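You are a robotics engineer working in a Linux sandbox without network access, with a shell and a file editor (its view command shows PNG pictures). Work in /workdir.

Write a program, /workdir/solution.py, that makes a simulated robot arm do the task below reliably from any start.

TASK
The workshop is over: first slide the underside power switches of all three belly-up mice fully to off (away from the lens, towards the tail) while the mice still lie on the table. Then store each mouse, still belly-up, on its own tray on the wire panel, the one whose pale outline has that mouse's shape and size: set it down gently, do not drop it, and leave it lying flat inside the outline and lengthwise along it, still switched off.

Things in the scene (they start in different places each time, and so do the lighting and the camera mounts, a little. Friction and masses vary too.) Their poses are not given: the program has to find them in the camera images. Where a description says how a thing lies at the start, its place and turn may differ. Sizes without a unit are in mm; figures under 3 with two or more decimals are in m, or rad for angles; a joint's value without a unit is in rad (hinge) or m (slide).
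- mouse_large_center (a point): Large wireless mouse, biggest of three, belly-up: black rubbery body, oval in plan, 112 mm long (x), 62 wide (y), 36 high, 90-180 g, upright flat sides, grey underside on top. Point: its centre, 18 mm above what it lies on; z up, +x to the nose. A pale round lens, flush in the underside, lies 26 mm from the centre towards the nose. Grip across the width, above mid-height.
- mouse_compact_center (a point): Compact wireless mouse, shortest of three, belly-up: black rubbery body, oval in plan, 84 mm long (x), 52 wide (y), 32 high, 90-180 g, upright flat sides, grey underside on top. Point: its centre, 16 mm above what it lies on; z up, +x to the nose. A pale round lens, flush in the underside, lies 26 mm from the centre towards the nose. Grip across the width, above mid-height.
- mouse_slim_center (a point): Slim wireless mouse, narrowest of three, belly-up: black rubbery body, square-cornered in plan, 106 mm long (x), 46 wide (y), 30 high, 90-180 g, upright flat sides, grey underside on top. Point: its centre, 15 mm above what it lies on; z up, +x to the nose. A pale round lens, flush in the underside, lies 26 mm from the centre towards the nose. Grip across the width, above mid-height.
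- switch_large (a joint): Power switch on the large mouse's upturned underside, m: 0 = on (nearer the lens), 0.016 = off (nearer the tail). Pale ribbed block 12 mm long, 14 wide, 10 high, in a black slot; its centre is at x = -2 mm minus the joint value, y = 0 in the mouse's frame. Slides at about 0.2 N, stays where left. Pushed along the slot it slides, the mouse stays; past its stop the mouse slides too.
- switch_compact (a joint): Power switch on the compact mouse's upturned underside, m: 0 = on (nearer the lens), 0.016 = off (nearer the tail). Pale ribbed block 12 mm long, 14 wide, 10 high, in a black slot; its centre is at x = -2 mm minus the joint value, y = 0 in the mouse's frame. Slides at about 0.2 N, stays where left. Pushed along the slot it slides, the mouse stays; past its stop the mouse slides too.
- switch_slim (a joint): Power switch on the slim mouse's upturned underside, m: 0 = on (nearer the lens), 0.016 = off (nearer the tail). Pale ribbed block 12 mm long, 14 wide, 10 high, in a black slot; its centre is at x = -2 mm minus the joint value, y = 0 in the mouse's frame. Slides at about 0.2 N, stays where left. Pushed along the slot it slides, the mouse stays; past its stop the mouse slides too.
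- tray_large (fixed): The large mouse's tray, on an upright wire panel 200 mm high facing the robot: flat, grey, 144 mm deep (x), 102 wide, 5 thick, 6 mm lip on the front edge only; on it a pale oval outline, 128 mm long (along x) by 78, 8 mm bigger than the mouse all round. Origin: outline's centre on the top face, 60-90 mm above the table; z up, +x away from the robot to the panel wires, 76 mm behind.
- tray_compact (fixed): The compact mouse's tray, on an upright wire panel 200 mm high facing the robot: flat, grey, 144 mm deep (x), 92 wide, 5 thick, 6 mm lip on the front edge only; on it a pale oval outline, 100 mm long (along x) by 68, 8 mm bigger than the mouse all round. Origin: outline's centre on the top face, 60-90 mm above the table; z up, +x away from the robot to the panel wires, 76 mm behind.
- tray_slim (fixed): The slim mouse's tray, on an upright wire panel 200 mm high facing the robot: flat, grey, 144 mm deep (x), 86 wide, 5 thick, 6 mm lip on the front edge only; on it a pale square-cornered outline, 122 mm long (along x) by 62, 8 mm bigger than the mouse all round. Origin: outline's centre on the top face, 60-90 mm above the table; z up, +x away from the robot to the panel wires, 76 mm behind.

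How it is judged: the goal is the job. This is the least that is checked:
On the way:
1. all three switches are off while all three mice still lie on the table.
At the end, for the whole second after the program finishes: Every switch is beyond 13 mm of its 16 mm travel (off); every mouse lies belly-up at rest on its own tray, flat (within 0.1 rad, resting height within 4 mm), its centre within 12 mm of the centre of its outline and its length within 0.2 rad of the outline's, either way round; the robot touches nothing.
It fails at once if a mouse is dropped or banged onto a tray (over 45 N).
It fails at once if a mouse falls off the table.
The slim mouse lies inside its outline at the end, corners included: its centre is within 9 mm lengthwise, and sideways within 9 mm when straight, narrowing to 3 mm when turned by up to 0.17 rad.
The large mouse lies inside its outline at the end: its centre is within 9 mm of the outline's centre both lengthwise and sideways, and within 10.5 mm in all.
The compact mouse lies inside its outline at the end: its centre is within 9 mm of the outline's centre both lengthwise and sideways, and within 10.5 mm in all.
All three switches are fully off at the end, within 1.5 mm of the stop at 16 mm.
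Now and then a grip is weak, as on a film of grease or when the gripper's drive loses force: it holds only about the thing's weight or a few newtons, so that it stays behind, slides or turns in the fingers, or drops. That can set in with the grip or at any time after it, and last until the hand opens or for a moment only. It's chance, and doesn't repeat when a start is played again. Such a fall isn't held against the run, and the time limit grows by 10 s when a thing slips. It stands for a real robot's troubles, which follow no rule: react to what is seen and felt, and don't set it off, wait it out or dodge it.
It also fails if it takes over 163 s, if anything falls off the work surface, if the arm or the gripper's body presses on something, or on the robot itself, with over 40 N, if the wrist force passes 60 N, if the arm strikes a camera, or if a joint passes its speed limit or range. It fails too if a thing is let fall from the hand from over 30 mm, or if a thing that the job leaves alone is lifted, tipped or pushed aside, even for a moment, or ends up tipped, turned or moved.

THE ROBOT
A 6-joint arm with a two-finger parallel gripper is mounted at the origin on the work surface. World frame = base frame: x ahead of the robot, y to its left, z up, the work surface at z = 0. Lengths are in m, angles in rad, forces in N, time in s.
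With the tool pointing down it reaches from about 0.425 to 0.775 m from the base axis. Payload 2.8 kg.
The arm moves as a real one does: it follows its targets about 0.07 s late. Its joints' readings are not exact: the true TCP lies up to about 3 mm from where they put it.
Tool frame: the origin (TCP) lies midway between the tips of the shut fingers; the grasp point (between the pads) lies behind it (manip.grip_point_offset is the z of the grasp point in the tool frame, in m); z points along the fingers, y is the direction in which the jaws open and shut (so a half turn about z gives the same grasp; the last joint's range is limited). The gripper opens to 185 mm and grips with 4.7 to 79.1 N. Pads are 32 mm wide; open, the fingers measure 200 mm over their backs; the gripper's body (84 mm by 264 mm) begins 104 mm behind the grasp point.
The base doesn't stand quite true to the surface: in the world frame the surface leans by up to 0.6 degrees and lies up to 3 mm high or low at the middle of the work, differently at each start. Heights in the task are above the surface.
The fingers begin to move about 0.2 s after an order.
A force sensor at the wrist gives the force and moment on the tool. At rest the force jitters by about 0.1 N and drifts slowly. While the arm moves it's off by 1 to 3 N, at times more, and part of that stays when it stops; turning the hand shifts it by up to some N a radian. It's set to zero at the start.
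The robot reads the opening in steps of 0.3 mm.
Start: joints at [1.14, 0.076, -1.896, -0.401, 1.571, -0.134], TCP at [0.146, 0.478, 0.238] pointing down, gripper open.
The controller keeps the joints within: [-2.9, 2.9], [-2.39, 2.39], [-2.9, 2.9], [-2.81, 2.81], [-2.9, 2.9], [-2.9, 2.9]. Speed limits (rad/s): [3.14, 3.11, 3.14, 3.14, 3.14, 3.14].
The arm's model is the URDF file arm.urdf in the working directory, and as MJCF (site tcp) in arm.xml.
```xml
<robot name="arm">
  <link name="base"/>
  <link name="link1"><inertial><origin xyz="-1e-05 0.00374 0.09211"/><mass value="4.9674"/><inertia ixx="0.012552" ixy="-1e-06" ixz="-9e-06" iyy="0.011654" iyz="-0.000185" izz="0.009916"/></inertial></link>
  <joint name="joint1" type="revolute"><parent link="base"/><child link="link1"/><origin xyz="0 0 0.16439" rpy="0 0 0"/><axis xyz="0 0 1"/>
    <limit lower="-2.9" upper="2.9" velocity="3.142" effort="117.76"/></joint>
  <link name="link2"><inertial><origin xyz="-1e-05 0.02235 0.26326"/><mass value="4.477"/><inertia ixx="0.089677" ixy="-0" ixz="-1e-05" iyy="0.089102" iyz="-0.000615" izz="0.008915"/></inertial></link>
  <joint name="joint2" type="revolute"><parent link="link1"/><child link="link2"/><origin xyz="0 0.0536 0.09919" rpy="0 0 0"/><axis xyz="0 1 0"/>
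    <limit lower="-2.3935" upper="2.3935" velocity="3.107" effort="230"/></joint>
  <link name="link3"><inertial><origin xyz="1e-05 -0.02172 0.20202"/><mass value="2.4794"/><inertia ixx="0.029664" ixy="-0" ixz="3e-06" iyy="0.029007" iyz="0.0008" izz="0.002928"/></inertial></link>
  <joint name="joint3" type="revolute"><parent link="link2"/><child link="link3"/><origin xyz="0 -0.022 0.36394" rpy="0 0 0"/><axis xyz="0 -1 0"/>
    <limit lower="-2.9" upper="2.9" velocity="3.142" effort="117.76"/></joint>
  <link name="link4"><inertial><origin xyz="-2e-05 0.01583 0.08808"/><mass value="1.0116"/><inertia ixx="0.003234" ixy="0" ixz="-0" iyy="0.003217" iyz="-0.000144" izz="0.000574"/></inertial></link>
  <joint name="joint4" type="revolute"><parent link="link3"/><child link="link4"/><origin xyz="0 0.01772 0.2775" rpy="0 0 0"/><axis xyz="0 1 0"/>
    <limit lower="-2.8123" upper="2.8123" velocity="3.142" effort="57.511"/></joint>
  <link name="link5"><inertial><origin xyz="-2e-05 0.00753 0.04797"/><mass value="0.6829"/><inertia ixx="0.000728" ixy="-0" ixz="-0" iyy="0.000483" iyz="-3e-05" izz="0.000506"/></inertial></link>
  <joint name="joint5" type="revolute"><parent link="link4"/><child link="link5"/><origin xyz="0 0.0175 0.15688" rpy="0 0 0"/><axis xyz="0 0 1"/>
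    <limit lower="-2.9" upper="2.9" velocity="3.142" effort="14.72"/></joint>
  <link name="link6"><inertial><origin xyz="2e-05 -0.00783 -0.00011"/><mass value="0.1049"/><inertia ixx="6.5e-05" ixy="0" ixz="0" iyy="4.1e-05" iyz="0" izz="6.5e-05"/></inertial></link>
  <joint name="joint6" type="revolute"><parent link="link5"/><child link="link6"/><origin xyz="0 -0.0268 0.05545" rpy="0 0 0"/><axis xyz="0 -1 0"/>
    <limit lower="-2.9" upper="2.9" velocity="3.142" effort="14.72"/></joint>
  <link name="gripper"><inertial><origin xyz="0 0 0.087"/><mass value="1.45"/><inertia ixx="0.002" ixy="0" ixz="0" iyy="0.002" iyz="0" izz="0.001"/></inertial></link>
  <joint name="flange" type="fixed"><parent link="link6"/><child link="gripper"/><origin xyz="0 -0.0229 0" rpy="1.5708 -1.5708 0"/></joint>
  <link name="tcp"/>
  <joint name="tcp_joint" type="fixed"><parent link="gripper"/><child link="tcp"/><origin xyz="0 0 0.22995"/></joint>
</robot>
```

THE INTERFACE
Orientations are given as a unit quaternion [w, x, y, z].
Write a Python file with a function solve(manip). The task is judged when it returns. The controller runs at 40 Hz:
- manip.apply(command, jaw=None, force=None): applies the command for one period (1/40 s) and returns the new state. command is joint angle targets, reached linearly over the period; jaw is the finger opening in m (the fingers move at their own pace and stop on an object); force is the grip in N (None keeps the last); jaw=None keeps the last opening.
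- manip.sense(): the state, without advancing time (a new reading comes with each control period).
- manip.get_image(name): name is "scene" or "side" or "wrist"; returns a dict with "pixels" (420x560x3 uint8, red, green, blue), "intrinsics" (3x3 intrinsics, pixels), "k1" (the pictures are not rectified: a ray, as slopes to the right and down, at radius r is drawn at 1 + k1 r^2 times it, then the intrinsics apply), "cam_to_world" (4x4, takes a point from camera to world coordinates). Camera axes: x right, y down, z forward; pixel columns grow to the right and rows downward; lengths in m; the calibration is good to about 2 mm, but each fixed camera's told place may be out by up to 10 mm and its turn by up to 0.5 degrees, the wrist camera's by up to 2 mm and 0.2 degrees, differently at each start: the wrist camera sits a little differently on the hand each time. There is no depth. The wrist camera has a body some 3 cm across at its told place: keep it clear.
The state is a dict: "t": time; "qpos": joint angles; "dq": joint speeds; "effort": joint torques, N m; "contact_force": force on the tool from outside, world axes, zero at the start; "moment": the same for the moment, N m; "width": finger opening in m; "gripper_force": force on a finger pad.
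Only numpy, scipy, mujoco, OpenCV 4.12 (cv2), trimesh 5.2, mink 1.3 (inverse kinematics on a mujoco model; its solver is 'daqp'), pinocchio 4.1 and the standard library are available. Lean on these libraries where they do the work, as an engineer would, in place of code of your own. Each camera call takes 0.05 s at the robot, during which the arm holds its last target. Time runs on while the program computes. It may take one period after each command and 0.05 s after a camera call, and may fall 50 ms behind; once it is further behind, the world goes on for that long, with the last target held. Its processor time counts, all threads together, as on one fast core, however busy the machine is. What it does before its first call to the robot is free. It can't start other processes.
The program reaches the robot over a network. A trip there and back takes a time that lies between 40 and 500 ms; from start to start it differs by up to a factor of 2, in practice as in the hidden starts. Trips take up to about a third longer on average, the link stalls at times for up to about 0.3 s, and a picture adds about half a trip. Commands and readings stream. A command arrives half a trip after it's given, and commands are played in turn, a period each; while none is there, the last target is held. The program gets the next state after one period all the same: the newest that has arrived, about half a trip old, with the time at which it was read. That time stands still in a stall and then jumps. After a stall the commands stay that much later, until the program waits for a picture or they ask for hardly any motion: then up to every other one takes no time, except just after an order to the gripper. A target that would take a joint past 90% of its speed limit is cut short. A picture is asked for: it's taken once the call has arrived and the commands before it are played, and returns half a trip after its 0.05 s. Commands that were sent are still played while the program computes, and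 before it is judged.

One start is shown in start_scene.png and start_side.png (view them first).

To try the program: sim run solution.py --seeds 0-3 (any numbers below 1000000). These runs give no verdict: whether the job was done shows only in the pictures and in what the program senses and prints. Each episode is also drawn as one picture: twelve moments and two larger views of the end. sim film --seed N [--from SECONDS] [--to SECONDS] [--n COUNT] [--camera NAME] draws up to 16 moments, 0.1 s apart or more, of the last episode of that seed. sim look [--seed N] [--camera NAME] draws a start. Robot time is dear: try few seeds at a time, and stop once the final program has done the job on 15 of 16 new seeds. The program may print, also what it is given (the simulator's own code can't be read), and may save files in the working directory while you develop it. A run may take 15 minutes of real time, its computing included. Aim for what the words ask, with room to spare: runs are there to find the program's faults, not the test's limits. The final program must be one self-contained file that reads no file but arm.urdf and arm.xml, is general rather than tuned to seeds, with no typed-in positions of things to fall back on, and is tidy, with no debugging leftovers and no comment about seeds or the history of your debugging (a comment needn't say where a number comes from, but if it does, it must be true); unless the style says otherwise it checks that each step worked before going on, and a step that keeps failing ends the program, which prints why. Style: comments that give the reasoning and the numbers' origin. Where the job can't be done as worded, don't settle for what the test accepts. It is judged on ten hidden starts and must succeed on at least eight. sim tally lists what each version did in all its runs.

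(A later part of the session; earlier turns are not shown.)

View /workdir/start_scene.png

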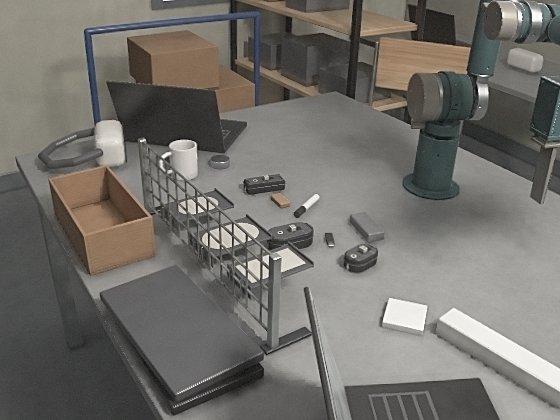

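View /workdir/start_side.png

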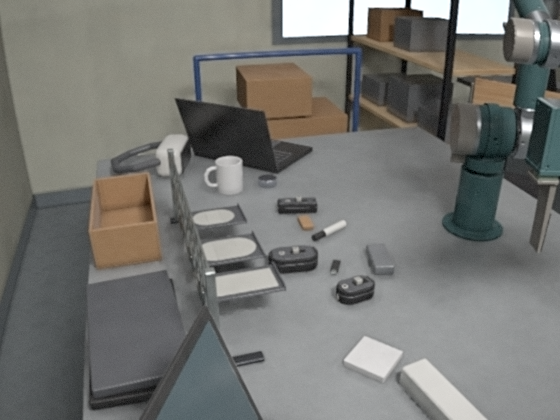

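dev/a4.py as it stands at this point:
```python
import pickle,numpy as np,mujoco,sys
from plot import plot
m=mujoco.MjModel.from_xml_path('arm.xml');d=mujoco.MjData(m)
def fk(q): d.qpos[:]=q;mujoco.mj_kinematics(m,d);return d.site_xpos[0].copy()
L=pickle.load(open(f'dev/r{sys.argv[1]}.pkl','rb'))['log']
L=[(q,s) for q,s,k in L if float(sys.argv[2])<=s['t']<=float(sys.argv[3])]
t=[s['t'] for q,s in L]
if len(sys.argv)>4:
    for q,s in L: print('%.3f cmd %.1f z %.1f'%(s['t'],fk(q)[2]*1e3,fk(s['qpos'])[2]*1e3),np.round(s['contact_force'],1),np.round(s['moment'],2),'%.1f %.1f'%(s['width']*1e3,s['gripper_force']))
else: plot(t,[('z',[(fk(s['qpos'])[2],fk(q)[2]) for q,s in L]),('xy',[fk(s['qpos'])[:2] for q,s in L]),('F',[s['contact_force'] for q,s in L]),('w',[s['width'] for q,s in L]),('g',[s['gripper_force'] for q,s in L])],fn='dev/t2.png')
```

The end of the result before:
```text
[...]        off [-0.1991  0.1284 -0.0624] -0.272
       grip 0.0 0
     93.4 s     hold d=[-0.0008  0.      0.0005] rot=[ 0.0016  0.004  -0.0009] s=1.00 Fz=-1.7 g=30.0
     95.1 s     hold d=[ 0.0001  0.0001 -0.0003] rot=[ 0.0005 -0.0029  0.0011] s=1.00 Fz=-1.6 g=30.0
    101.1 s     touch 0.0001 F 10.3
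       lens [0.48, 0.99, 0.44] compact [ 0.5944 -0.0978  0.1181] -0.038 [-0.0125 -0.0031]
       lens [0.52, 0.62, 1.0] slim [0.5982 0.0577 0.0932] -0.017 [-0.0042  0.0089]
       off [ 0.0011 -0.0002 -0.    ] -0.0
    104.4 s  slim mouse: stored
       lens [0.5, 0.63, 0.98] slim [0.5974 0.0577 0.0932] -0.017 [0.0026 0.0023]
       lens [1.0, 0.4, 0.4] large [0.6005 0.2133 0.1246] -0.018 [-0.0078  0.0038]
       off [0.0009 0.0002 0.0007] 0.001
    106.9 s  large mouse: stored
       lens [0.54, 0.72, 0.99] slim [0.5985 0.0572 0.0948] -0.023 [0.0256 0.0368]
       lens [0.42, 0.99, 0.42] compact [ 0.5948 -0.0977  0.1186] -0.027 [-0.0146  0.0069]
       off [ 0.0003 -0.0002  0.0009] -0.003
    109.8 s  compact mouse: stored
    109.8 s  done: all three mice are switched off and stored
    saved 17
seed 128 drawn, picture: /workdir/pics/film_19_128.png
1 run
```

```bash
cd /workdir; python dev/a4.py 17 68.2 69.5 p | awk 'NR%2==0'; python dev/a4.py 15 34 47
```

View /workdir/dev/t2.png

View /workdir/pics/film_21_136.png

```bash
cd /workdir; grep -v '#DEV' dev/full.py
```

```text
68.225 cmd 10.1 z 10.2 [ 0.5 -1.1  0. ] [-0.03 -0.01  0.05] 64.0 0.0
68.283 cmd 10.1 z 10.2 [ 0.5 -1.  -0. ] [-0.03 -0.    0.05] 64.0 0.0
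68.333 cmd 10.1 z 10.2 [ 0.6 -1.   0. ] [-0.02 -0.01  0.06] 62.7 0.0
68.375 cmd 10.1 z 10.2 [ 0.6 -1.   0. ] [-0.03 -0.    0.06] 57.8 0.0
68.425 cmd 10.1 z 10.2 [ 0.8 -1.6 -0.2] [-0.1  -0.    0.04] 51.8 29.9
68.475 cmd 10.1 z 10.2 [ 0.7 -1.2 -0.2] [-0.09 -0.01  0.05] 51.8 29.9
68.533 cmd 10.2 z 10.2 [ 0.7 -1.2 -0.4] [-0.11 -0.03  0.06] 51.8 29.9
68.575 cmd 11.6 z 10.2 [ 0.8 -1.3 -0.5] [-0.1  -0.04  0.05] 51.8 29.9
68.625 cmd 15.5 z 10.2 [ 0.2 -0.9  0.4] [-0.04  0.08  0.05] 51.8 19.0
68.683 cmd 21.1 z 10.2 [ 0.5 -1.   0.5] [-0.04  0.06  0.05] 51.8 12.7
68.733 cmd 26.7 z 10.4 [ 1.1 -1.4 -1.9] [-0.09 -0.07  0.06] 52.1 12.3
68.783 cmd 30.6 z 11.6 [ 0.4 -1.5 -2.8] [-0.06 -0.04  0.06] 51.8 12.3
68.825 cmd 32.0 z 14.4 [ 0.  -1.3 -3. ] [-0.04  0.    0.06] 51.8 12.3
68.875 cmd 32.1 z 19.8 [ 0.5 -0.1 -1.1] [-0.05 -0.01  0.05] 51.8 12.3
68.933 cmd 32.1 z 26.2 [ 0.4 -0.3 -1.7] [0.03 0.01 0.05] 51.8 12.3
68.983 cmd 32.1 z 30.3 [-0.9 -1.8  2.7] [-0.32  0.3   0.06] 50.5 10.5
69.033 cmd 32.1 z 32.3 [-0.2 -1.9  0.9] [-0.14  0.01  0.05] 43.8 0.0
69.083 cmd 32.1 z 32.3 [-0.  -1.6 -0.2] [-0.06  0.02  0.06] 41.2 0.0
69.133 cmd 32.1 z 32.2 [ 0.3 -1.2 -0.2] [-0.04  0.01  0.05] 40.4 0.0
69.167 cmd 32.1 z 32.2 [ 0.3 -1.  -0.3] [-0.02 -0.01  0.05] 40.1 0.0
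69.233 cmd 32.1 z 32.3 [ 0.7 -1.  -0.2] [-0.03 -0.01  0.05] 40.1 0.0
69.283 cmd 32.1 z 32.4 [ 0.5 -1.  -0.2] [-0.03 -0.01  0.05] 40.1 0.0
69.333 cmd 32.1 z 32.5 [ 0.6 -1.  -0.1] [-0.03 -0.01  0.05] 39.9 0.0
69.375 cmd 32.1 z 32.6 [ 0.3 -1.1  0. ] [-0.02 -0.01  0.05] 40.7 0.0
69.425 cmd 32.1 z 32.6 [ 0.4 -0.9 -0.1] [-0.03 -0.    0.05] 46.4 0.0
69.483 cmd 32.1 z 32.7 [ 0.5 -1.  -0.2] [-0.02 -0.01  0.04] 55.9 0.0
```

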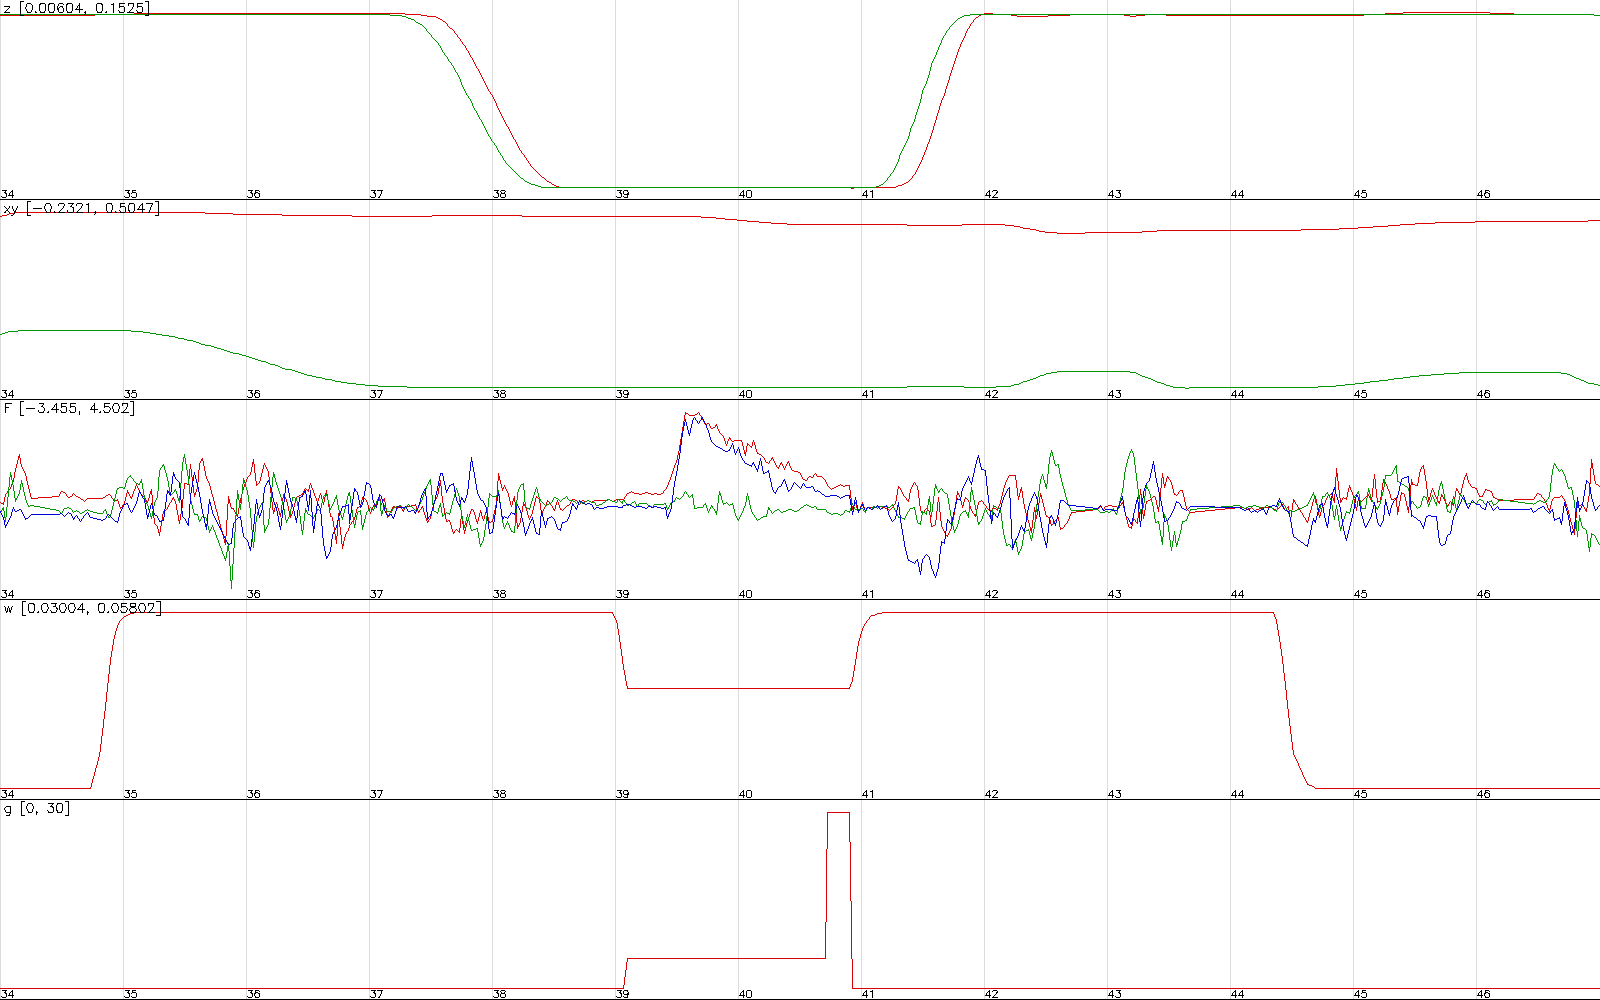

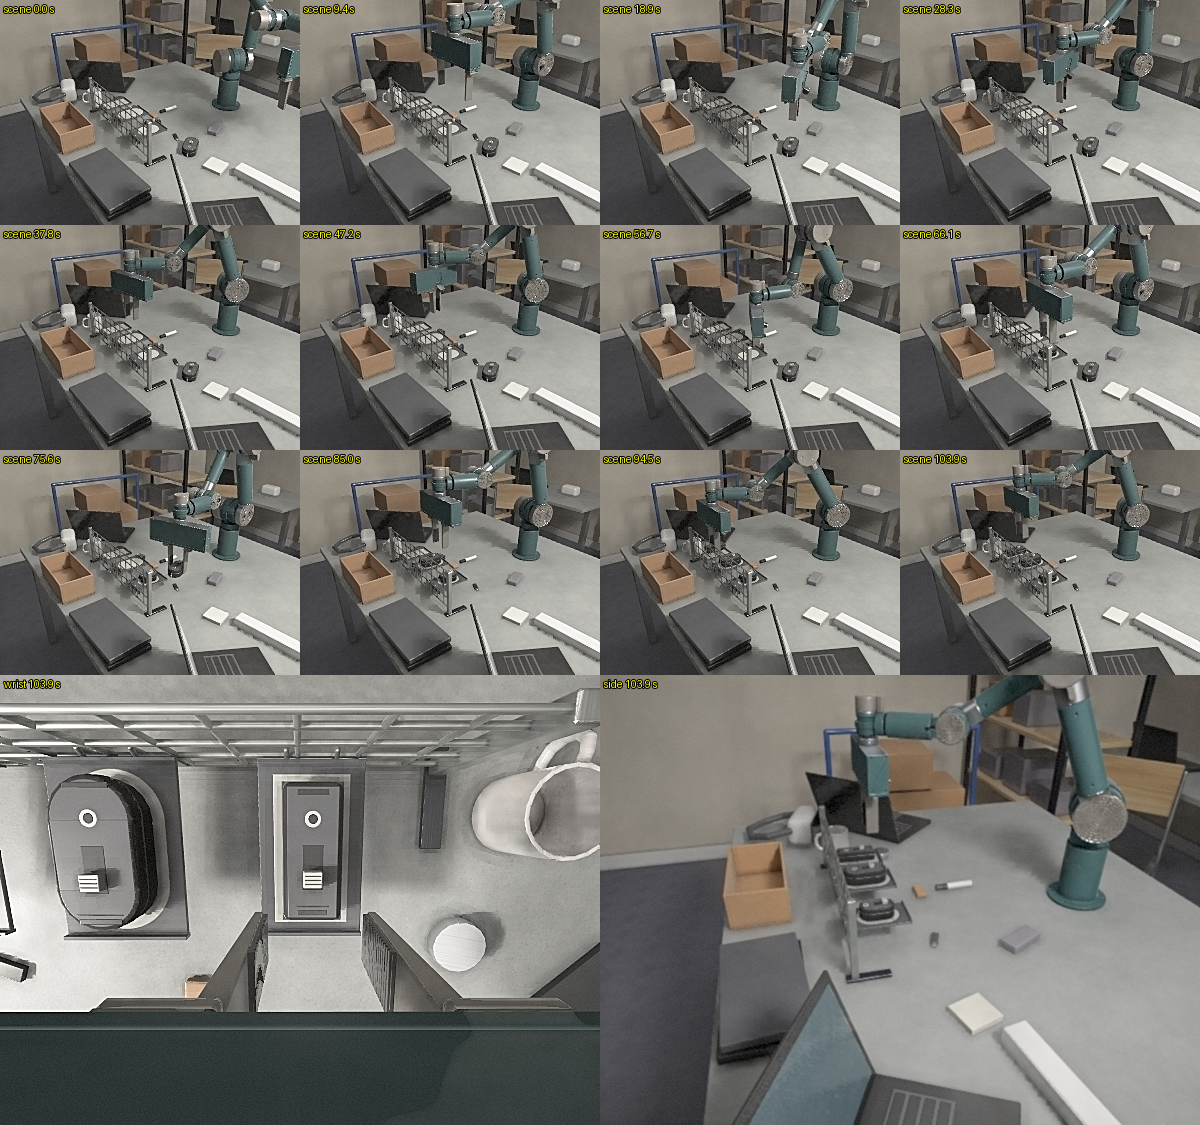

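```text
"""Switch off three belly-up mice, then store each on the tray with its outline.

All measuring is done with the wrist camera. Its errors are nearly the same for a mouse, its tray
and the hand, so they cancel; the fixed cameras may be 10 mm out and see the trays through the wires.

1. Survey the table from above and fit edge models of the mice and outlines to the pictures.
2. Straddle each switch with the open fingers and draw it to the tail with the front pad.
3. Grip each mouse across its width, carry it in over its tray's lip and lower it until it is felt
   to touch. The hold is checked on the way; a mouse that slips is put down or found, and taken again.

Lengths are in m, angles in rad, forces in N. Poses are 4x4 matrices with z up.
"""
import itertools
from dataclasses import dataclass

import cv2
import mink
import mujoco
import numpy as np
from scipy.ndimage import gaussian_filter1d
from scipy.optimize import least_squares
from scipy.spatial.transform import Rotation

cv2.setNumThreads(1)  # all threads' processor time counts, so more threads gain nothing

# ---------------------------------------------------------------- the things


@dataclass(frozen=True)
class Kind:
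    """One of the three mice and its tray; sizes from the task description."""
    name: str
    length: float
    width: float
    height: float
    oval: bool
    tray_width: float


KINDS = (Kind("large", 0.112, 0.062, 0.036, True, 0.102),
         Kind("compact", 0.084, 0.052, 0.032, True, 0.092),
         Kind("slim", 0.106, 0.046, 0.030, False, 0.086))

# From the task description. A mouse's frame here has its origin in the middle of the
# upturned underside (the face the camera sees), x to the nose and z up.
LENS_X = 0.026
SWITCH_ON_X, SWITCH_TRAVEL = -0.002, 0.016
SWITCH_LENGTH, SWITCH_WIDTH, SWITCH_HEIGHT = 0.012, 0.014, 0.010
OUTLINE_MARGIN = 0.008
TRAY_FRONT, TRAY_BACK = -0.068, 0.076  # 144 mm deep, ending at the wires 76 mm behind the origin
LOWEST_TRAY, HIGHEST_TRAY = 0.060, 0.090
LIP, PANEL_HEIGHT = 0.006, 0.200
TRAY_THICKNESS = 0.005
FULL_OPENING, PAD_WIDTH = 0.185, 0.032
BODY_SIZE, BODY_BEHIND_GRASP = (0.084, 0.264), 0.104

# Measured on rectified wrist pictures: the lens is a pale ring round a dark centre, and the
# grey underside ends at a black rim a little inside the body's outline.
LENS_INNER, LENS_OUTER = 0.0032, 0.0062
UNDERSIDE_INSET = 0.004
SLOT_END_X = -0.027
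DARK_GREY, MID_GREY, PALE_GREY = 55, 105, 235  # typical; the matching ignores gain and offset
FINGER_THICKNESS = 0.011  # at the root, from wrist pictures; the tip is 7.5 mm
BODY_ROW = 326  # the gripper's body fills the wrist picture from about row 332 down


class StepFailed(Exception):
    """A step that cannot be done, or keeps failing; the message says why."""


class MouseLost(Exception):
    """The fingers have closed on nothing while carrying."""


# ---------------------------------------------------------------- geometry


def flat_pose(position, yaw):
    pose = np.eye(4)
    pose[:3, :3] = Rotation.from_rotvec([0, 0, yaw]).as_matrix()
    pose[:3, 3] = position
    return pose


def shifted(pose, offset):
    """`pose` moved by an offset given in its own axes."""
    return pose @ flat_pose(offset, 0)


def place(pose, points):
    """Points given in the frame `pose`, in that frame's parent."""
    return np.asarray(points, float) @ pose[:3, :3].T + pose[:3, 3]


def yaw_of(pose):
    return np.arctan2(pose[1, 0], pose[0, 0])


def bearing(pose):
    """The direction from the robot's base to `pose`."""
    return np.arctan2(pose[1, 3], pose[0, 3])


def nearest_turn(yaw, reference):
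    """`yaw` plus the number of half turns that brings it closest to `reference`."""
    return reference + (yaw - reference + np.pi / 2) % np.pi - np.pi / 2


def overlap(pose_a, size_a, pose_b, size_b):
    """Whether two rectangles overlap in plan."""
    boxes = [(tuple(1000 * pose[:2, 3]), tuple(1000 * np.array(size)), np.degrees(yaw_of(pose)))
             for pose, size in ((pose_a, size_a), (pose_b, size_b))]
    return cv2.rotatedRectangleIntersection(*boxes)[0] != cv2.INTERSECT_NONE


def plate(kind, tray):
    """The middle of a tray's top face, and its size in plan."""
    return (shifted(tray, [(TRAY_FRONT + TRAY_BACK) / 2, 0, 0]),
            (TRAY_BACK - TRAY_FRONT, kind.tray_width))


def contour(length, width, oval, spacing=0.003):
    """Points and outward normals round a rectangle, or an 'oval' (straight sides, round ends)."""
    straight = length - width if oval else length - 2 * spacing
    xs = np.linspace(-straight / 2, straight / 2, int(straight / spacing) + 1)
    rows = [(x, width / 2, 0, 0, 1, 0) for x in xs]
    if oval:
        for a in np.linspace(-np.pi / 2, np.pi / 2, int(np.pi * width / 2 / spacing) + 2)[1:-1]:
            c, s = np.cos(a), np.sin(a)
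            rows.append((straight / 2 + c * width / 2, s * width / 2, 0, c, s, 0))
    else:
        ys = np.linspace(spacing - width / 2, width / 2 - spacing, int(width / spacing) - 1)
        rows += [(length / 2, y, 0, 1, 0, 0) for y in ys]
    half = np.array(rows)
    whole = np.vstack([half, -half])
    return whole[:, :3], whole[:, 3:]


def underside_edges(kind):
    """The step from grey underside to black rim, without the ends where dark feet blur it."""
    points, normals = contour(kind.length - 2 * UNDERSIDE_INSET, kind.width - 2 * UNDERSIDE_INSET,
                              kind.oval)
    keep = np.abs(normals[:, 0]) < (0.8 if kind.oval else 1.1)
    return points[keep], normals[keep]


def mouse_edges(kind):
    """All pale-to-dark steps that are fixed on a mouse: the rim and both edges of the lens."""
    points, normals = underside_edges(kind)
    angles = np.linspace(0, 2 * np.pi, 16, endpoint=False)
    spokes = np.c_[np.cos(angles), np.sin(angles), 0 * angles]
    lens = np.array([LENS_X, 0, 0])
    return (np.vstack([points, lens + LENS_OUTER * spokes, lens + LENS_INNER * spokes]),
            np.vstack([normals, spokes, -spokes]))


def tail_edges(kind):
    """The rim's rear half, and the slot's rear end, which tells how far along the mouse lies."""
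    points, normals = underside_edges(kind)
    rear = points[:, 0] < 0.01
    slot = [(SLOT_END_X, y, 0) for y in np.linspace(-0.006, 0.006, 7)]
    return np.vstack([points[rear], slot]), np.vstack([normals[rear], [(1, 0, 0)] * len(slot)])


def outline_edges(kind):
    return contour(kind.length + 2 * OUTLINE_MARGIN, kind.width + 2 * OUTLINE_MARGIN, kind.oval,
                   spacing=0.005)


# ---------------------------------------------------------------- vision

GOOD_SUPPORT = 0.65  # the right model usually has over 0.9 of its edges confirmed, a wrong one about 0.5
TAIL_SUPPORT = 0.8   # stricter, as half a rim is less telling than a whole mouse


class View:
    """A wrist picture with its camera model. Pixels that show the hand itself are NaN."""

    def __init__(self, image, hand, opening, mount_error):
        self.hand = hand
        self.camera = np.array(image["cam_to_world"])
        self.camera[:3, 3] -= hand[:3, :3] @ mount_error
        self.origin = self.camera[:3, 3]
        self.intrinsics, self.k1 = np.array(image["intrinsics"]), image["k1"]
        self.whole = cv2.cvtColor(image["pixels"], cv2.COLOR_RGB2GRAY).astype(np.float32)
        hidden = np.zeros(self.whole.shape, np.uint8)
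        hidden[BODY_ROW:] = 1
        for side in (-1, 1):
            # Each finger as a wedge that thickens towards the body, padded for the mount error.
            corners = [(x, side * (opening / 2 + y), z) for x in (-0.018, 0.018)
                       for y, z in ((-0.002, 0), (0.010, 0), (-0.002, 0.11), (0.014, 0.11))]
            pixels = self.project(place(hand, corners)).astype(np.int32)
            cv2.fillConvexPoly(hidden, cv2.convexHull(pixels), 1)
        self.grey = np.where(hidden, np.float32(np.nan), self.whole)
        self.grey_below_trays = self.grey.copy()

    def mask_trays(self, trays):
        """Mark what the trays hide, so that it does not count against a mouse partly under one."""
        for kind, tray in trays.items():
            middle, size = plate(kind, tray)
            rim = np.vstack([contour(*size, oval=False)[0] + [0, 0, z] for z in (-TRAY_THICKNESS, LIP)])
            pixels = self.project(place(middle, rim)).astype(np.int32)
            cv2.fillConvexPoly(self.grey_below_trays, cv2.convexHull(pixels), np.nan)

    def project(self, points):
        local = (points - self.origin) @ self.camera[:3, :3]
        slopes = local[..., :2] / local[..., 2:]
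        # Far outside the picture the distortion formula folds back, so its radius is capped.
        radius2 = np.minimum((slopes ** 2).sum(-1, keepdims=True), 1.5)
        return slopes * (1 + self.k1 * radius2) * np.diag(self.intrinsics)[:2] + self.intrinsics[:2, 2]

    def ray(self, pixel):
        slopes = cv2.undistortPoints(np.array([[pixel]], float), self.intrinsics,
                                     np.array([self.k1, 0, 0, 0]))[0, 0]
        direction = self.camera[:3, :3] @ [*slopes, 1]
        return direction / np.linalg.norm(direction)

    def sample(self, points):
        """Brightness at world points (any array shape ending in 3); NaN where not seen."""
        pixels = self.project(points).astype(np.float32)
        grey = self.grey_below_trays if points[..., 2].mean() < LOWEST_TRAY else self.grey
        values = cv2.remap(grey, pixels.reshape(-1, pixels.shape[-2], 2), None,
                           cv2.INTER_LINEAR, borderValue=np.nan)
        return values.reshape(pixels.shape[:-1])

    def lens_rays(self, levels):
        """Directions in which something looks like a lens lying near one of the given heights."""
        match = np.zeros_like(self.whole)
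        for level in levels:
            scale = self.intrinsics[0, 0] / (self.origin[2] - level)  # pixels per metre
            half = int(1.45 * LENS_OUTER * scale)
            radius = np.hypot(*np.mgrid[-half:half + 1, -half:half + 1])
            steps = [edge * scale + blur for edge in (LENS_INNER, LENS_OUTER) for blur in (-0.5, 0.5)]
            template = np.interp(radius, steps, [DARK_GREY, PALE_GREY, PALE_GREY, MID_GREY])
            found = cv2.matchTemplate(self.whole, template.astype(np.float32), cv2.TM_CCOEFF_NORMED)
            match = np.maximum(match, np.pad(found, half))
        peaks = (match > 0.6) & (match == cv2.dilate(match, np.ones((9, 9)))) & ~np.isnan(self.grey)
        return [self.ray((u, v)) for v, u in np.argwhere(peaks)]


def find_steps(view, points, normals, reach):
    """Search along each normal for the first clear pale-to-dark step.

    The first, not the sharpest: on a tray, the outline's edge lies just beyond the mouse's rim.
    Returns which points were seen at all, which show a step, and the steps' pixels."""
    offsets = np.linspace(-reach - 0.001, reach + 0.001, 49)
    spacing = offsets[1] - offsets[0]
    profiles = view.sample(points[:, None] + offsets[:, None] * normals[:, None])
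    seen = ~np.isnan(profiles).any(1)
    fall = -gaussian_filter1d(np.nan_to_num(profiles), 0.0005 / spacing, axis=1, order=1,
                              mode="nearest") * 0.001 / spacing  # grey levels per mm
    clear = np.maximum(7, 0.3 * fall.max(1, keepdims=True))  # 7 is above the pixel noise
    steps = ((fall > clear) & (fall >= np.roll(fall, 1, 1)) & (fall >= np.roll(fall, -1, 1))
             & (np.abs(offsets) <= reach))
    return seen, seen & steps.any(1), view.project(points + offsets[steps.argmax(1), None] * normals)


def fit_edges(views, edges, pose, spread, reaches=(0.004, 0.002)):
    """Adjust `pose` until the model's edges lie on brightness steps in all views.

    `spread` is how far each of x, y, z, roll, pitch, yaw may plausibly move. Returns the pose
    and the support: the share of visible edge points with a step within one pixel."""
    points, normals = edges
    start, spread, change = pose, np.array(spread), np.zeros(6)

    def moved(change):
        step = np.eye(4)
        step[:3, :3] = cv2.Rodrigues(change[3:] * spread[3:])[0]
        step[:3, 3] = change[:3] * spread[:3]
        return start @ step

    def misses(change):
        world = place(moved(change), points)
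        return np.concatenate([((view.project(world[found]) - pixels) * across).sum(1)
                               for view, found, pixels, across in matches])

    for reach in reaches:
        world, turned = place(pose, points), normals @ pose[:3, :3].T
        matches, visible = [], 0
        for view in views:
            seen, found, pixels = find_steps(view, world, turned, reach)
            across = view.project(world + 0.001 * turned) - view.project(world)
            across /= np.linalg.norm(across, axis=1, keepdims=True)
            matches.append((view, found, pixels[found], across[found]))
            visible += seen.sum()
        if visible < len(points) / 3:
            return pose, 0.0
        change = least_squares(lambda c: np.r_[misses(c), 0.5 * c], change, loss="soft_l1",
                               f_scale=0.5, max_nfev=12, ftol=1e-4).x
        pose = moved(change)
    return pose, (np.abs(misses(change)) < 1).sum() / visible


def level_grid(z, cell):
    """Points on a level plane, covering a little more than the arm's reach, to rectify views onto."""
    xs, ys = np.meshgrid(np.arange(0.35, 0.80, cell), np.arange(-0.5, 0.5, cell), indexing="ij")
    return np.dstack([xs, ys, np.full_like(xs, z)])


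def find_trays(views):
    """Pose of each pale outline: a coarse template search, then an edge fit in all views."""
    trays, cell = {}, 0.003
    grid = level_grid((LOWEST_TRAY + HIGHEST_TRAY) / 2, cell)
    plans = [np.nan_to_num(view.sample(grid), nan=MID_GREY) for view in views]
    for kind in KINDS:
        edges = outline_edges(kind)
        half = np.int32(np.array([kind.length / 2 + 0.018, kind.tray_width / 2]) / cell)
        matches = []
        for yaw in np.linspace(-0.3, 0.3, 7):  # the panel faces the robot
            corners = place(flat_pose([0, 0, 0], yaw), edges[0])[:, :2] / cell + half
            template = np.zeros(2 * half + 1, np.uint8)
            cv2.fillConvexPoly(template, cv2.convexHull(np.int32(16 * corners[:, ::-1])), 255,
                               cv2.LINE_AA, shift=4)
            for plan in plans:
                match = cv2.matchTemplate(plan, np.float32(template), cv2.TM_CCOEFF_NORMED)
                _, score, _, (column, row) = cv2.minMaxLoc(match)
                matches.append((score, flat_pose(grid[row + half[0], column + half[1]], yaw)))
        for _, guess in sorted(matches, key=lambda match: -match[0])[:6]:
            pose, support = fit_edges(views, edges, guess, (0.02, 0.02, 0.02, 0.01, 0.01, 0.2),
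                                      (0.010, 0.005, 0.002))
            if support > GOOD_SUPPORT:
                trays[kind] = flat_pose(pose[:3, 3], yaw_of(pose))
                break
    return trays


def find_lenses(views):
    """Points where lens-like spots in two views meet, at a height at which a mouse can lie."""
< truncated lines 329-666 >
... np.linalg.solve(view.hand[:2, :2] - np.eye(2), (turned - tray)[:2, 3])
        self.arm.mount_error[:2] = error
        for pose in (*self.mice.values(), *self.trays.values()):
            pose[:2, 3] -= error  # the survey was taken at heading 0

    def locate(self, kind):
        """Measure a mouse's pose from two close views, searching for it if need be.

        Returns the second view, in which its switch can be read."""
        searches = [0.04, 0.0]
        for _ in range(TRIES):
            expected, yaw = self.mice[kind], self.grip_yaw(kind)
            inwards = -np.sign(expected[1, 3]) or 1
            views = [self.look_at(kind, yaw, (-0.045, side)) for side in (0.07 * inwards, 0)]
            mouse = find_mice(views, [kind], tilt=0.05).get(kind)
            if mouse is not None:
                self.mice[kind] = mouse
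                if np.linalg.norm((mouse - expected)[:2, 3]) < 0.025:
                    return views[-1]
            elif searches:
                self.say(f"searching for the {kind.name} mouse")
                self.mice.update(find_mice(self.survey(searches.pop()), [kind], tilt=0.05))
        raise StepFailed(f"the {kind.name} mouse is nowhere to be seen lying belly-up")

    # -------- keeping clear

    def obstacles(self, handled):
        """Trays, panel and the other mice as boxes: the pose of the top face, and the size in plan."""
        for kind, tray in self.trays.items():
            yield plate(kind, tray)
            yield shifted(tray, [TRAY_FRONT + 0.002, 0, LIP]), (0.004, kind.tray_width)
            yield shifted(tray, [TRAY_BACK, 0, PANEL_HEIGHT + 0.005 - tray[2, 3]]), (0.006, 0.25)
        for kind, mouse in self.mice.items():
            if kind != handled:
                yield mouse, (kind.length, kind.width)
                yield (shifted(mouse, [SWITCH_ON_X - SWITCH_TRAVEL / 2, 0, SWITCH_HEIGHT]),
                       (SWITCH_LENGTH + SWITCH_TRAVEL, SWITCH_WIDTH))

    def hand_fits(self, hand, handled):
        """Whether the fingers, as they are ordered, and the body can come straight down to `hand`."""
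        parts = (((PAD_WIDTH, self.arm.opening + 2 * FINGER_THICKNESS), 0),
                 (BODY_SIZE, self.grasp_depth + BODY_BEHIND_GRASP))
        return not any(hand[2, 3] + rise < top[2, 3] + CLEARANCE
                       and overlap(hand, np.add(size, 2 * CLEARANCE), top, top_size)
                       for size, rise in parts for top, top_size in self.obstacles(handled))

    def headroom(self, top, size):
        """The height from a rectangle's top face up to a tray that overhangs it; inf if none does."""
        plates = [plate(kind, tray) for kind, tray in self.trays.items()]
        return min([middle[2, 3] - TRAY_THICKNESS - top[2, 3] for middle, plate_size in plates
                    if middle[2, 3] > top[2, 3] and overlap(top, size, middle, plate_size)],
                   default=np.inf)

    def way_out(self, top, size):
        """The shortest move straight away from the panel after which no tray overhangs a rectangle."""
        outwards = -self.trays[KINDS[0]][:3, 0]  # the trays share one panel
        for distance in itertools.count(0, 0.002):
            if self.headroom(flat_pose(distance * outwards, 0) @ top, size) == np.inf:
                return distance * outwards

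    # -------- switching off

    def pull_needed(self, kind, spare=0.0):
        """The move that gives the camera the lens, and a finger the room ahead of the switch."""
        length = LENS_X + LENS_OUTER + CLEARANCE + spare
        return self.way_out(shifted(self.mice[kind], [length / 2, 0, 0]),
                            (length, PAD_WIDTH + 2 * (CLEARANCE + spare)))

    def pull_out(self, kind, _held):
        """Slide a lightly gripped mouse along the table, no farther than needed: there is clutter."""
        self.arm.move_level(self.arm.position + self.pull_needed(kind, spare=0.003), speed=0.05)
        self.arm.settle()

    def uncover(self, kind):
        for attempt in range(TRIES + 1):
            if not self.pull_needed(kind).any():
                return
            if attempt < TRIES:
                self.say(f"{kind.name} mouse: sliding it out from under a tray")
                self.handle(kind, LIGHT_GRIP, self.pull_out)
                self.locate(kind)
        raise StepFailed(f"the {kind.name} mouse does not come out from under the tray")

    def switch_off(self, kind):
        self.uncover(kind)
        self.arm.order_jaw(SWITCH_LENGTH + 3 * FINGER_GAP)
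        for attempt in range(TRIES + 1):
            view = self.look_at(kind, self.switch_yaw(kind), (-0.06, 0))  # the camera nearly overhead
            mouse = refind_mouse(view, kind, self.mice[kind])
            if mouse is None:
                self.locate(kind)
                continue
            self.mice[kind] = mouse
            slid = read_switch(view, mouse)
            if slid is None:
                continue
            self.say(f"{kind.name} mouse: switch at {1000 * slid:.1f} mm")
            if slid > SWITCH_OFF:
                return
            if attempt < TRIES:
                self.push_switch(kind, slid, overshoot=0.002 + 0.001 * attempt)
        raise StepFailed(f"the {kind.name} mouse's switch does not go off")

    def push_switch(self, kind, slid, overshoot):
        """Draw the switch to its stop with the inside of the finger on the nose side.

        Only one finger's thickness then stands ahead of the switch, which fits even where the nose
        lies under a tray. The 0.2 N are below the force sensor's error, so the stroke goes by sight
        and ends `overshoot` past the stop; the mouse slides by that much."""
        arm, yaw = self.arm, self.switch_yaw(kind)

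        def with_pad_at(travel):
            pad = SWITCH_ON_X - travel + SWITCH_LENGTH / 2
            return place(self.mice[kind], [pad - arm.opening / 2, 0, SWITCH_HEIGHT / 2])

        start = with_pad_at(slid - FINGER_GAP)
        if not self.hand_fits(flat_pose(start, yaw), kind):
            raise StepFailed(f"there is no room for the hand at the {kind.name} mouse's switch")
        arm.move_level(start, yaw)
        arm.wait_for_jaw()
        arm.move(start, speed=0.2)
        arm.settle(within=0.0015)
        arm.move(with_pad_at(SWITCH_TRAVEL + overshoot), speed=0.04)
        arm.settle(within=0.001)
        arm.move(with_pad_at(SWITCH_TRAVEL - 0.003), speed=0.04)  # so as not to rub it on the way up

    # -------- storing

    def plan_grip(self, kind):
        """The hand's pose for a grip 5 mm above mid-height, as near the middle as there is room."""
        middle = flat_pose(place(self.mice[kind], [0, 0, 0.005 - kind.height / 2]), self.grip_yaw(kind))
        farthest = (kind.length - kind.width + PAD_WIDTH) / 2 - 0.004  # 4 mm of pad on the flat sides
        for back, up in itertools.product(np.arange(0, farthest, 0.002), (0, 0.003, 0.006, 0.009)):
            hand = shifted(middle, [-back, 0, up - self.grasp_depth])
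            if self.hand_fits(hand, kind):
                return hand
        raise StepFailed(f"there is no room for the hand beside the {kind.name} mouse")

    def grip_is_firm(self):
        """A sound grip reads the ordered force to about 0.1 N, so any real dip means a weak one."""
        return self.arm.state["gripper_force"] > 0.95 * self.arm.force

    def grip(self, kind, force):
        """Close on a mouse; returns its pose in the hand, or None if the grip is not sound."""
        arm = self.arm
        arm.order_jaw(kind.width + 2 * FINGER_GAP)
        hand = self.plan_grip(kind)
        arm.move_level(hand[:3, 3], self.grip_yaw(kind))
        arm.wait_for_jaw()
        arm.move(hand[:3, 3], speed=0.2)
        arm.settle(within=0.0015)
        # Ordered only a little under the width, so that empty fingers cannot catch the switch.
        arm.order_jaw(kind.width - 0.012, force)
        arm.wait_for(lambda state: state["gripper_force"] > 1 or state["width"] < kind.width - 0.003)
        arm.hold(3)  # the force builds up within two periods
        if not self.grip_is_firm() or abs(arm.state["width"] - kind.width) > 0.003:
            return None
        arm.least_width = kind.width - 0.009
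        # The pads centre and square the mouse; only its pitch and lengthwise place stay as they were.
        held = np.linalg.inv(arm.hand()) @ self.mice[kind]
        yaw, pitch, _ = Rotation.from_matrix(held[:3, :3]).as_euler("ZYX")
        held[:3, :3] = Rotation.from_euler("ZY", [np.pi * round(yaw / np.pi), pitch]).as_matrix()
        held[1, 3] = 0
        return held

    def check_hold(self, kind, held):
        """Look at the mouse in the fingers.

        Returns its pose in the hand and how far its lowest point may be below the fingertips."""
        view = self.look()
        pose, support = fit_edges([view], mouse_edges(kind), view.hand @ held,
                                  (0.01, 0.003, 0.005, 0.01, 0.05, 0.02), (0.004, 0.004, 0.002))
        if support <= GOOD_SUPPORT:
            self.say(f"{kind.name} mouse: it is not where it was gripped")
            return held, depth_below_hand(kind, held) + WORST_SAG
        held = np.linalg.inv(view.hand) @ pose
        return held, depth_below_hand(kind, held)

    def set_down(self, level):
        """Lower the held mouse until it is carried by the surface.

        All the way by feel, as it may have slid down in the fingers since it was last looked at.
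        `level` is the hand's height at which the mouse, held as it was gripped, lies flat on it."""
        arm = self.arm
        arm.settle()
        free = arm.upward_force()
        # Creeping disturbs the reading by under 1 N. A touch counts if it is still felt at rest,
        # as at least most of the lightest mouse's weight (0.9 N).
        for _ in range(TRIES):
            if not arm.creep_down(level - 0.004, free + 2.5) or arm.upward_force() > free + 0.7:
                break
        if arm.hand()[2, 3] > level + 0.003:
            # An early touch means that it hangs low or on a slant: press it flat before letting go.
            arm.order_jaw(arm.opening, LIGHT_GRIP)
            arm.wait_for(lambda state: state["gripper_force"] < 2 * LIGHT_GRIP)
            arm.creep_down(level, free + 8)

    def carry(self, kind, held):
        """Take a gripped mouse to its tray; if it slips as it is lifted, put it back instead."""
        arm, mouse, tray = self.arm, self.mice[kind], self.trays[kind]
        start = arm.position[2]
        level_depth, gripped_depth = kind.height - held[2, 3], depth_below_hand(kind, held)

        # Off the surface, and out from under any tray, which would also hide the mouse.
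        footprint = np.add((kind.length, kind.width), 3 * CLEARANCE)
        arm.move_to_height(start + min(0.022, self.headroom(mouse, footprint) - 1.5 * CLEARANCE))
        arm.move_level(arm.position + self.way_out(mouse, footprint))
        held, depth = self.check_hold(kind, held)
        if depth > gripped_depth + 0.005 or not self.grip_is_firm():  # the fit is good to 2 mm
            self.say(f"{kind.name} mouse: the grip is weak or slipping, putting it back")
            self.set_down(start)
            return

        if not (mouse[2, 3] > tray[2, 3] and overlap(mouse, (0.001, 0.001), *plate(kind, tray))):
            # Up, and along a lane in front of the trays that is far enough out to turn freely in.
            arm.move_to_height(max(arm.position[2], CARRY_HEIGHT + depth))
            lane = TRAY_FRONT - np.hypot(kind.length, kind.width) / 2 - abs(held[0, 3]) - CLEARANCE
            ahead, aside, _ = place(np.linalg.inv(tray), arm.position)
            arm.move_level(place(tray, [min(ahead, lane), aside, 0]))
            arm.move(place(tray, [lane, 0, LIP + 0.012 + depth]), yaw_of(tray), speed=0.35)
            held, depth = self.check_hold(kind, held)
        # A mouse that has slipped by now goes on all the same, higher by its sag: the tray is the
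        # nearest surface known to be free, and from there it can be gripped afresh.
        arm.move_to_height(max(arm.position[2], tray[2, 3] + LIP + 0.012 + depth))
        arm.move_level(place(tray, -held[:3, 3]), yaw_of(tray), speed=0.3)
        self.set_down(tray[2, 3] + level_depth)

    def handle(self, kind, force, action):
        """Grip a located mouse, do `action` with it and open the fingers, whatever became of it."""
        arm = self.arm
        try:
            held = self.grip(kind, force)
            if held is None:
                self.say(f"{kind.name} mouse: no firm grip")
            else:
                action(kind, held)
                self.mice[kind] = arm.hand() @ held
        except MouseLost:
            self.say(f"{kind.name} mouse: it has fallen from the fingers")
            self.had_fall = True
            self.mice[kind] = flat_pose([*arm.position[:2], kind.height], arm.yaw)
        arm.least_width = 0.0
        arm.order_jaw(kind.width + 2 * FINGER_GAP)
        arm.wait_for_jaw()

    def lies_in_outline(self, kind):
        on_tray = np.linalg.inv(self.trays[kind]) @ self.mice[kind]
        return (np.abs(on_tray[:3, 3] - [0, 0, kind.height]).max() < PLACED_WITHIN[0]
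                and abs(nearest_turn(yaw_of(on_tray), 0)) < PLACED_WITHIN[1])

    def store(self, kind):
        for attempt in range(TRIES + 1):
            self.arm.order_jaw(kind.width + 2 * FINGER_GAP)
            view = self.locate(kind)
            slid = read_switch(view, self.mice[kind])
            if slid is None or slid < SWITCH_OFF:  # a fall may have knocked it
                self.switch_off(kind)
            if self.lies_in_outline(kind):
                self.say(f"{kind.name} mouse: stored")
                return
            if attempt < TRIES:
                self.handle(kind, GRIP_FORCE, self.carry)
        raise StepFailed(f"the {kind.name} mouse does not come to lie in its outline")

    def reach_to_panel(self, kind):
        """How near the panel the gripper's body comes when gripping a mouse."""
        hand = np.linalg.inv(self.trays[kind]) @ self.mice[kind]
        return hand[0, 3] + np.abs(hand[0, :2]) @ BODY_SIZE / 2

    def run(self):
        self.find_everything()
        self.calibrate_mount()
        for kind in sorted(KINDS, key=lambda kind: -self.mice[kind][1, 3]):
            self.switch_off(kind)
        # Where the gripper's body has to overhang the trays, that is best done while they are empty.
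        order = sorted(KINDS, key=self.reach_to_panel, reverse=True)
        for kind in order:
            self.store(kind)
        if self.had_fall:  # a falling mouse may have hit one already stored
            for kind in order[:-1]:
                self.store(kind)
        self.say("done: all three mice are switched off and stored")


def solve(manip):
    try:
        Job(manip).run()
    except StepFailed as failure:
        print(f"Stopped: {failure}")
```

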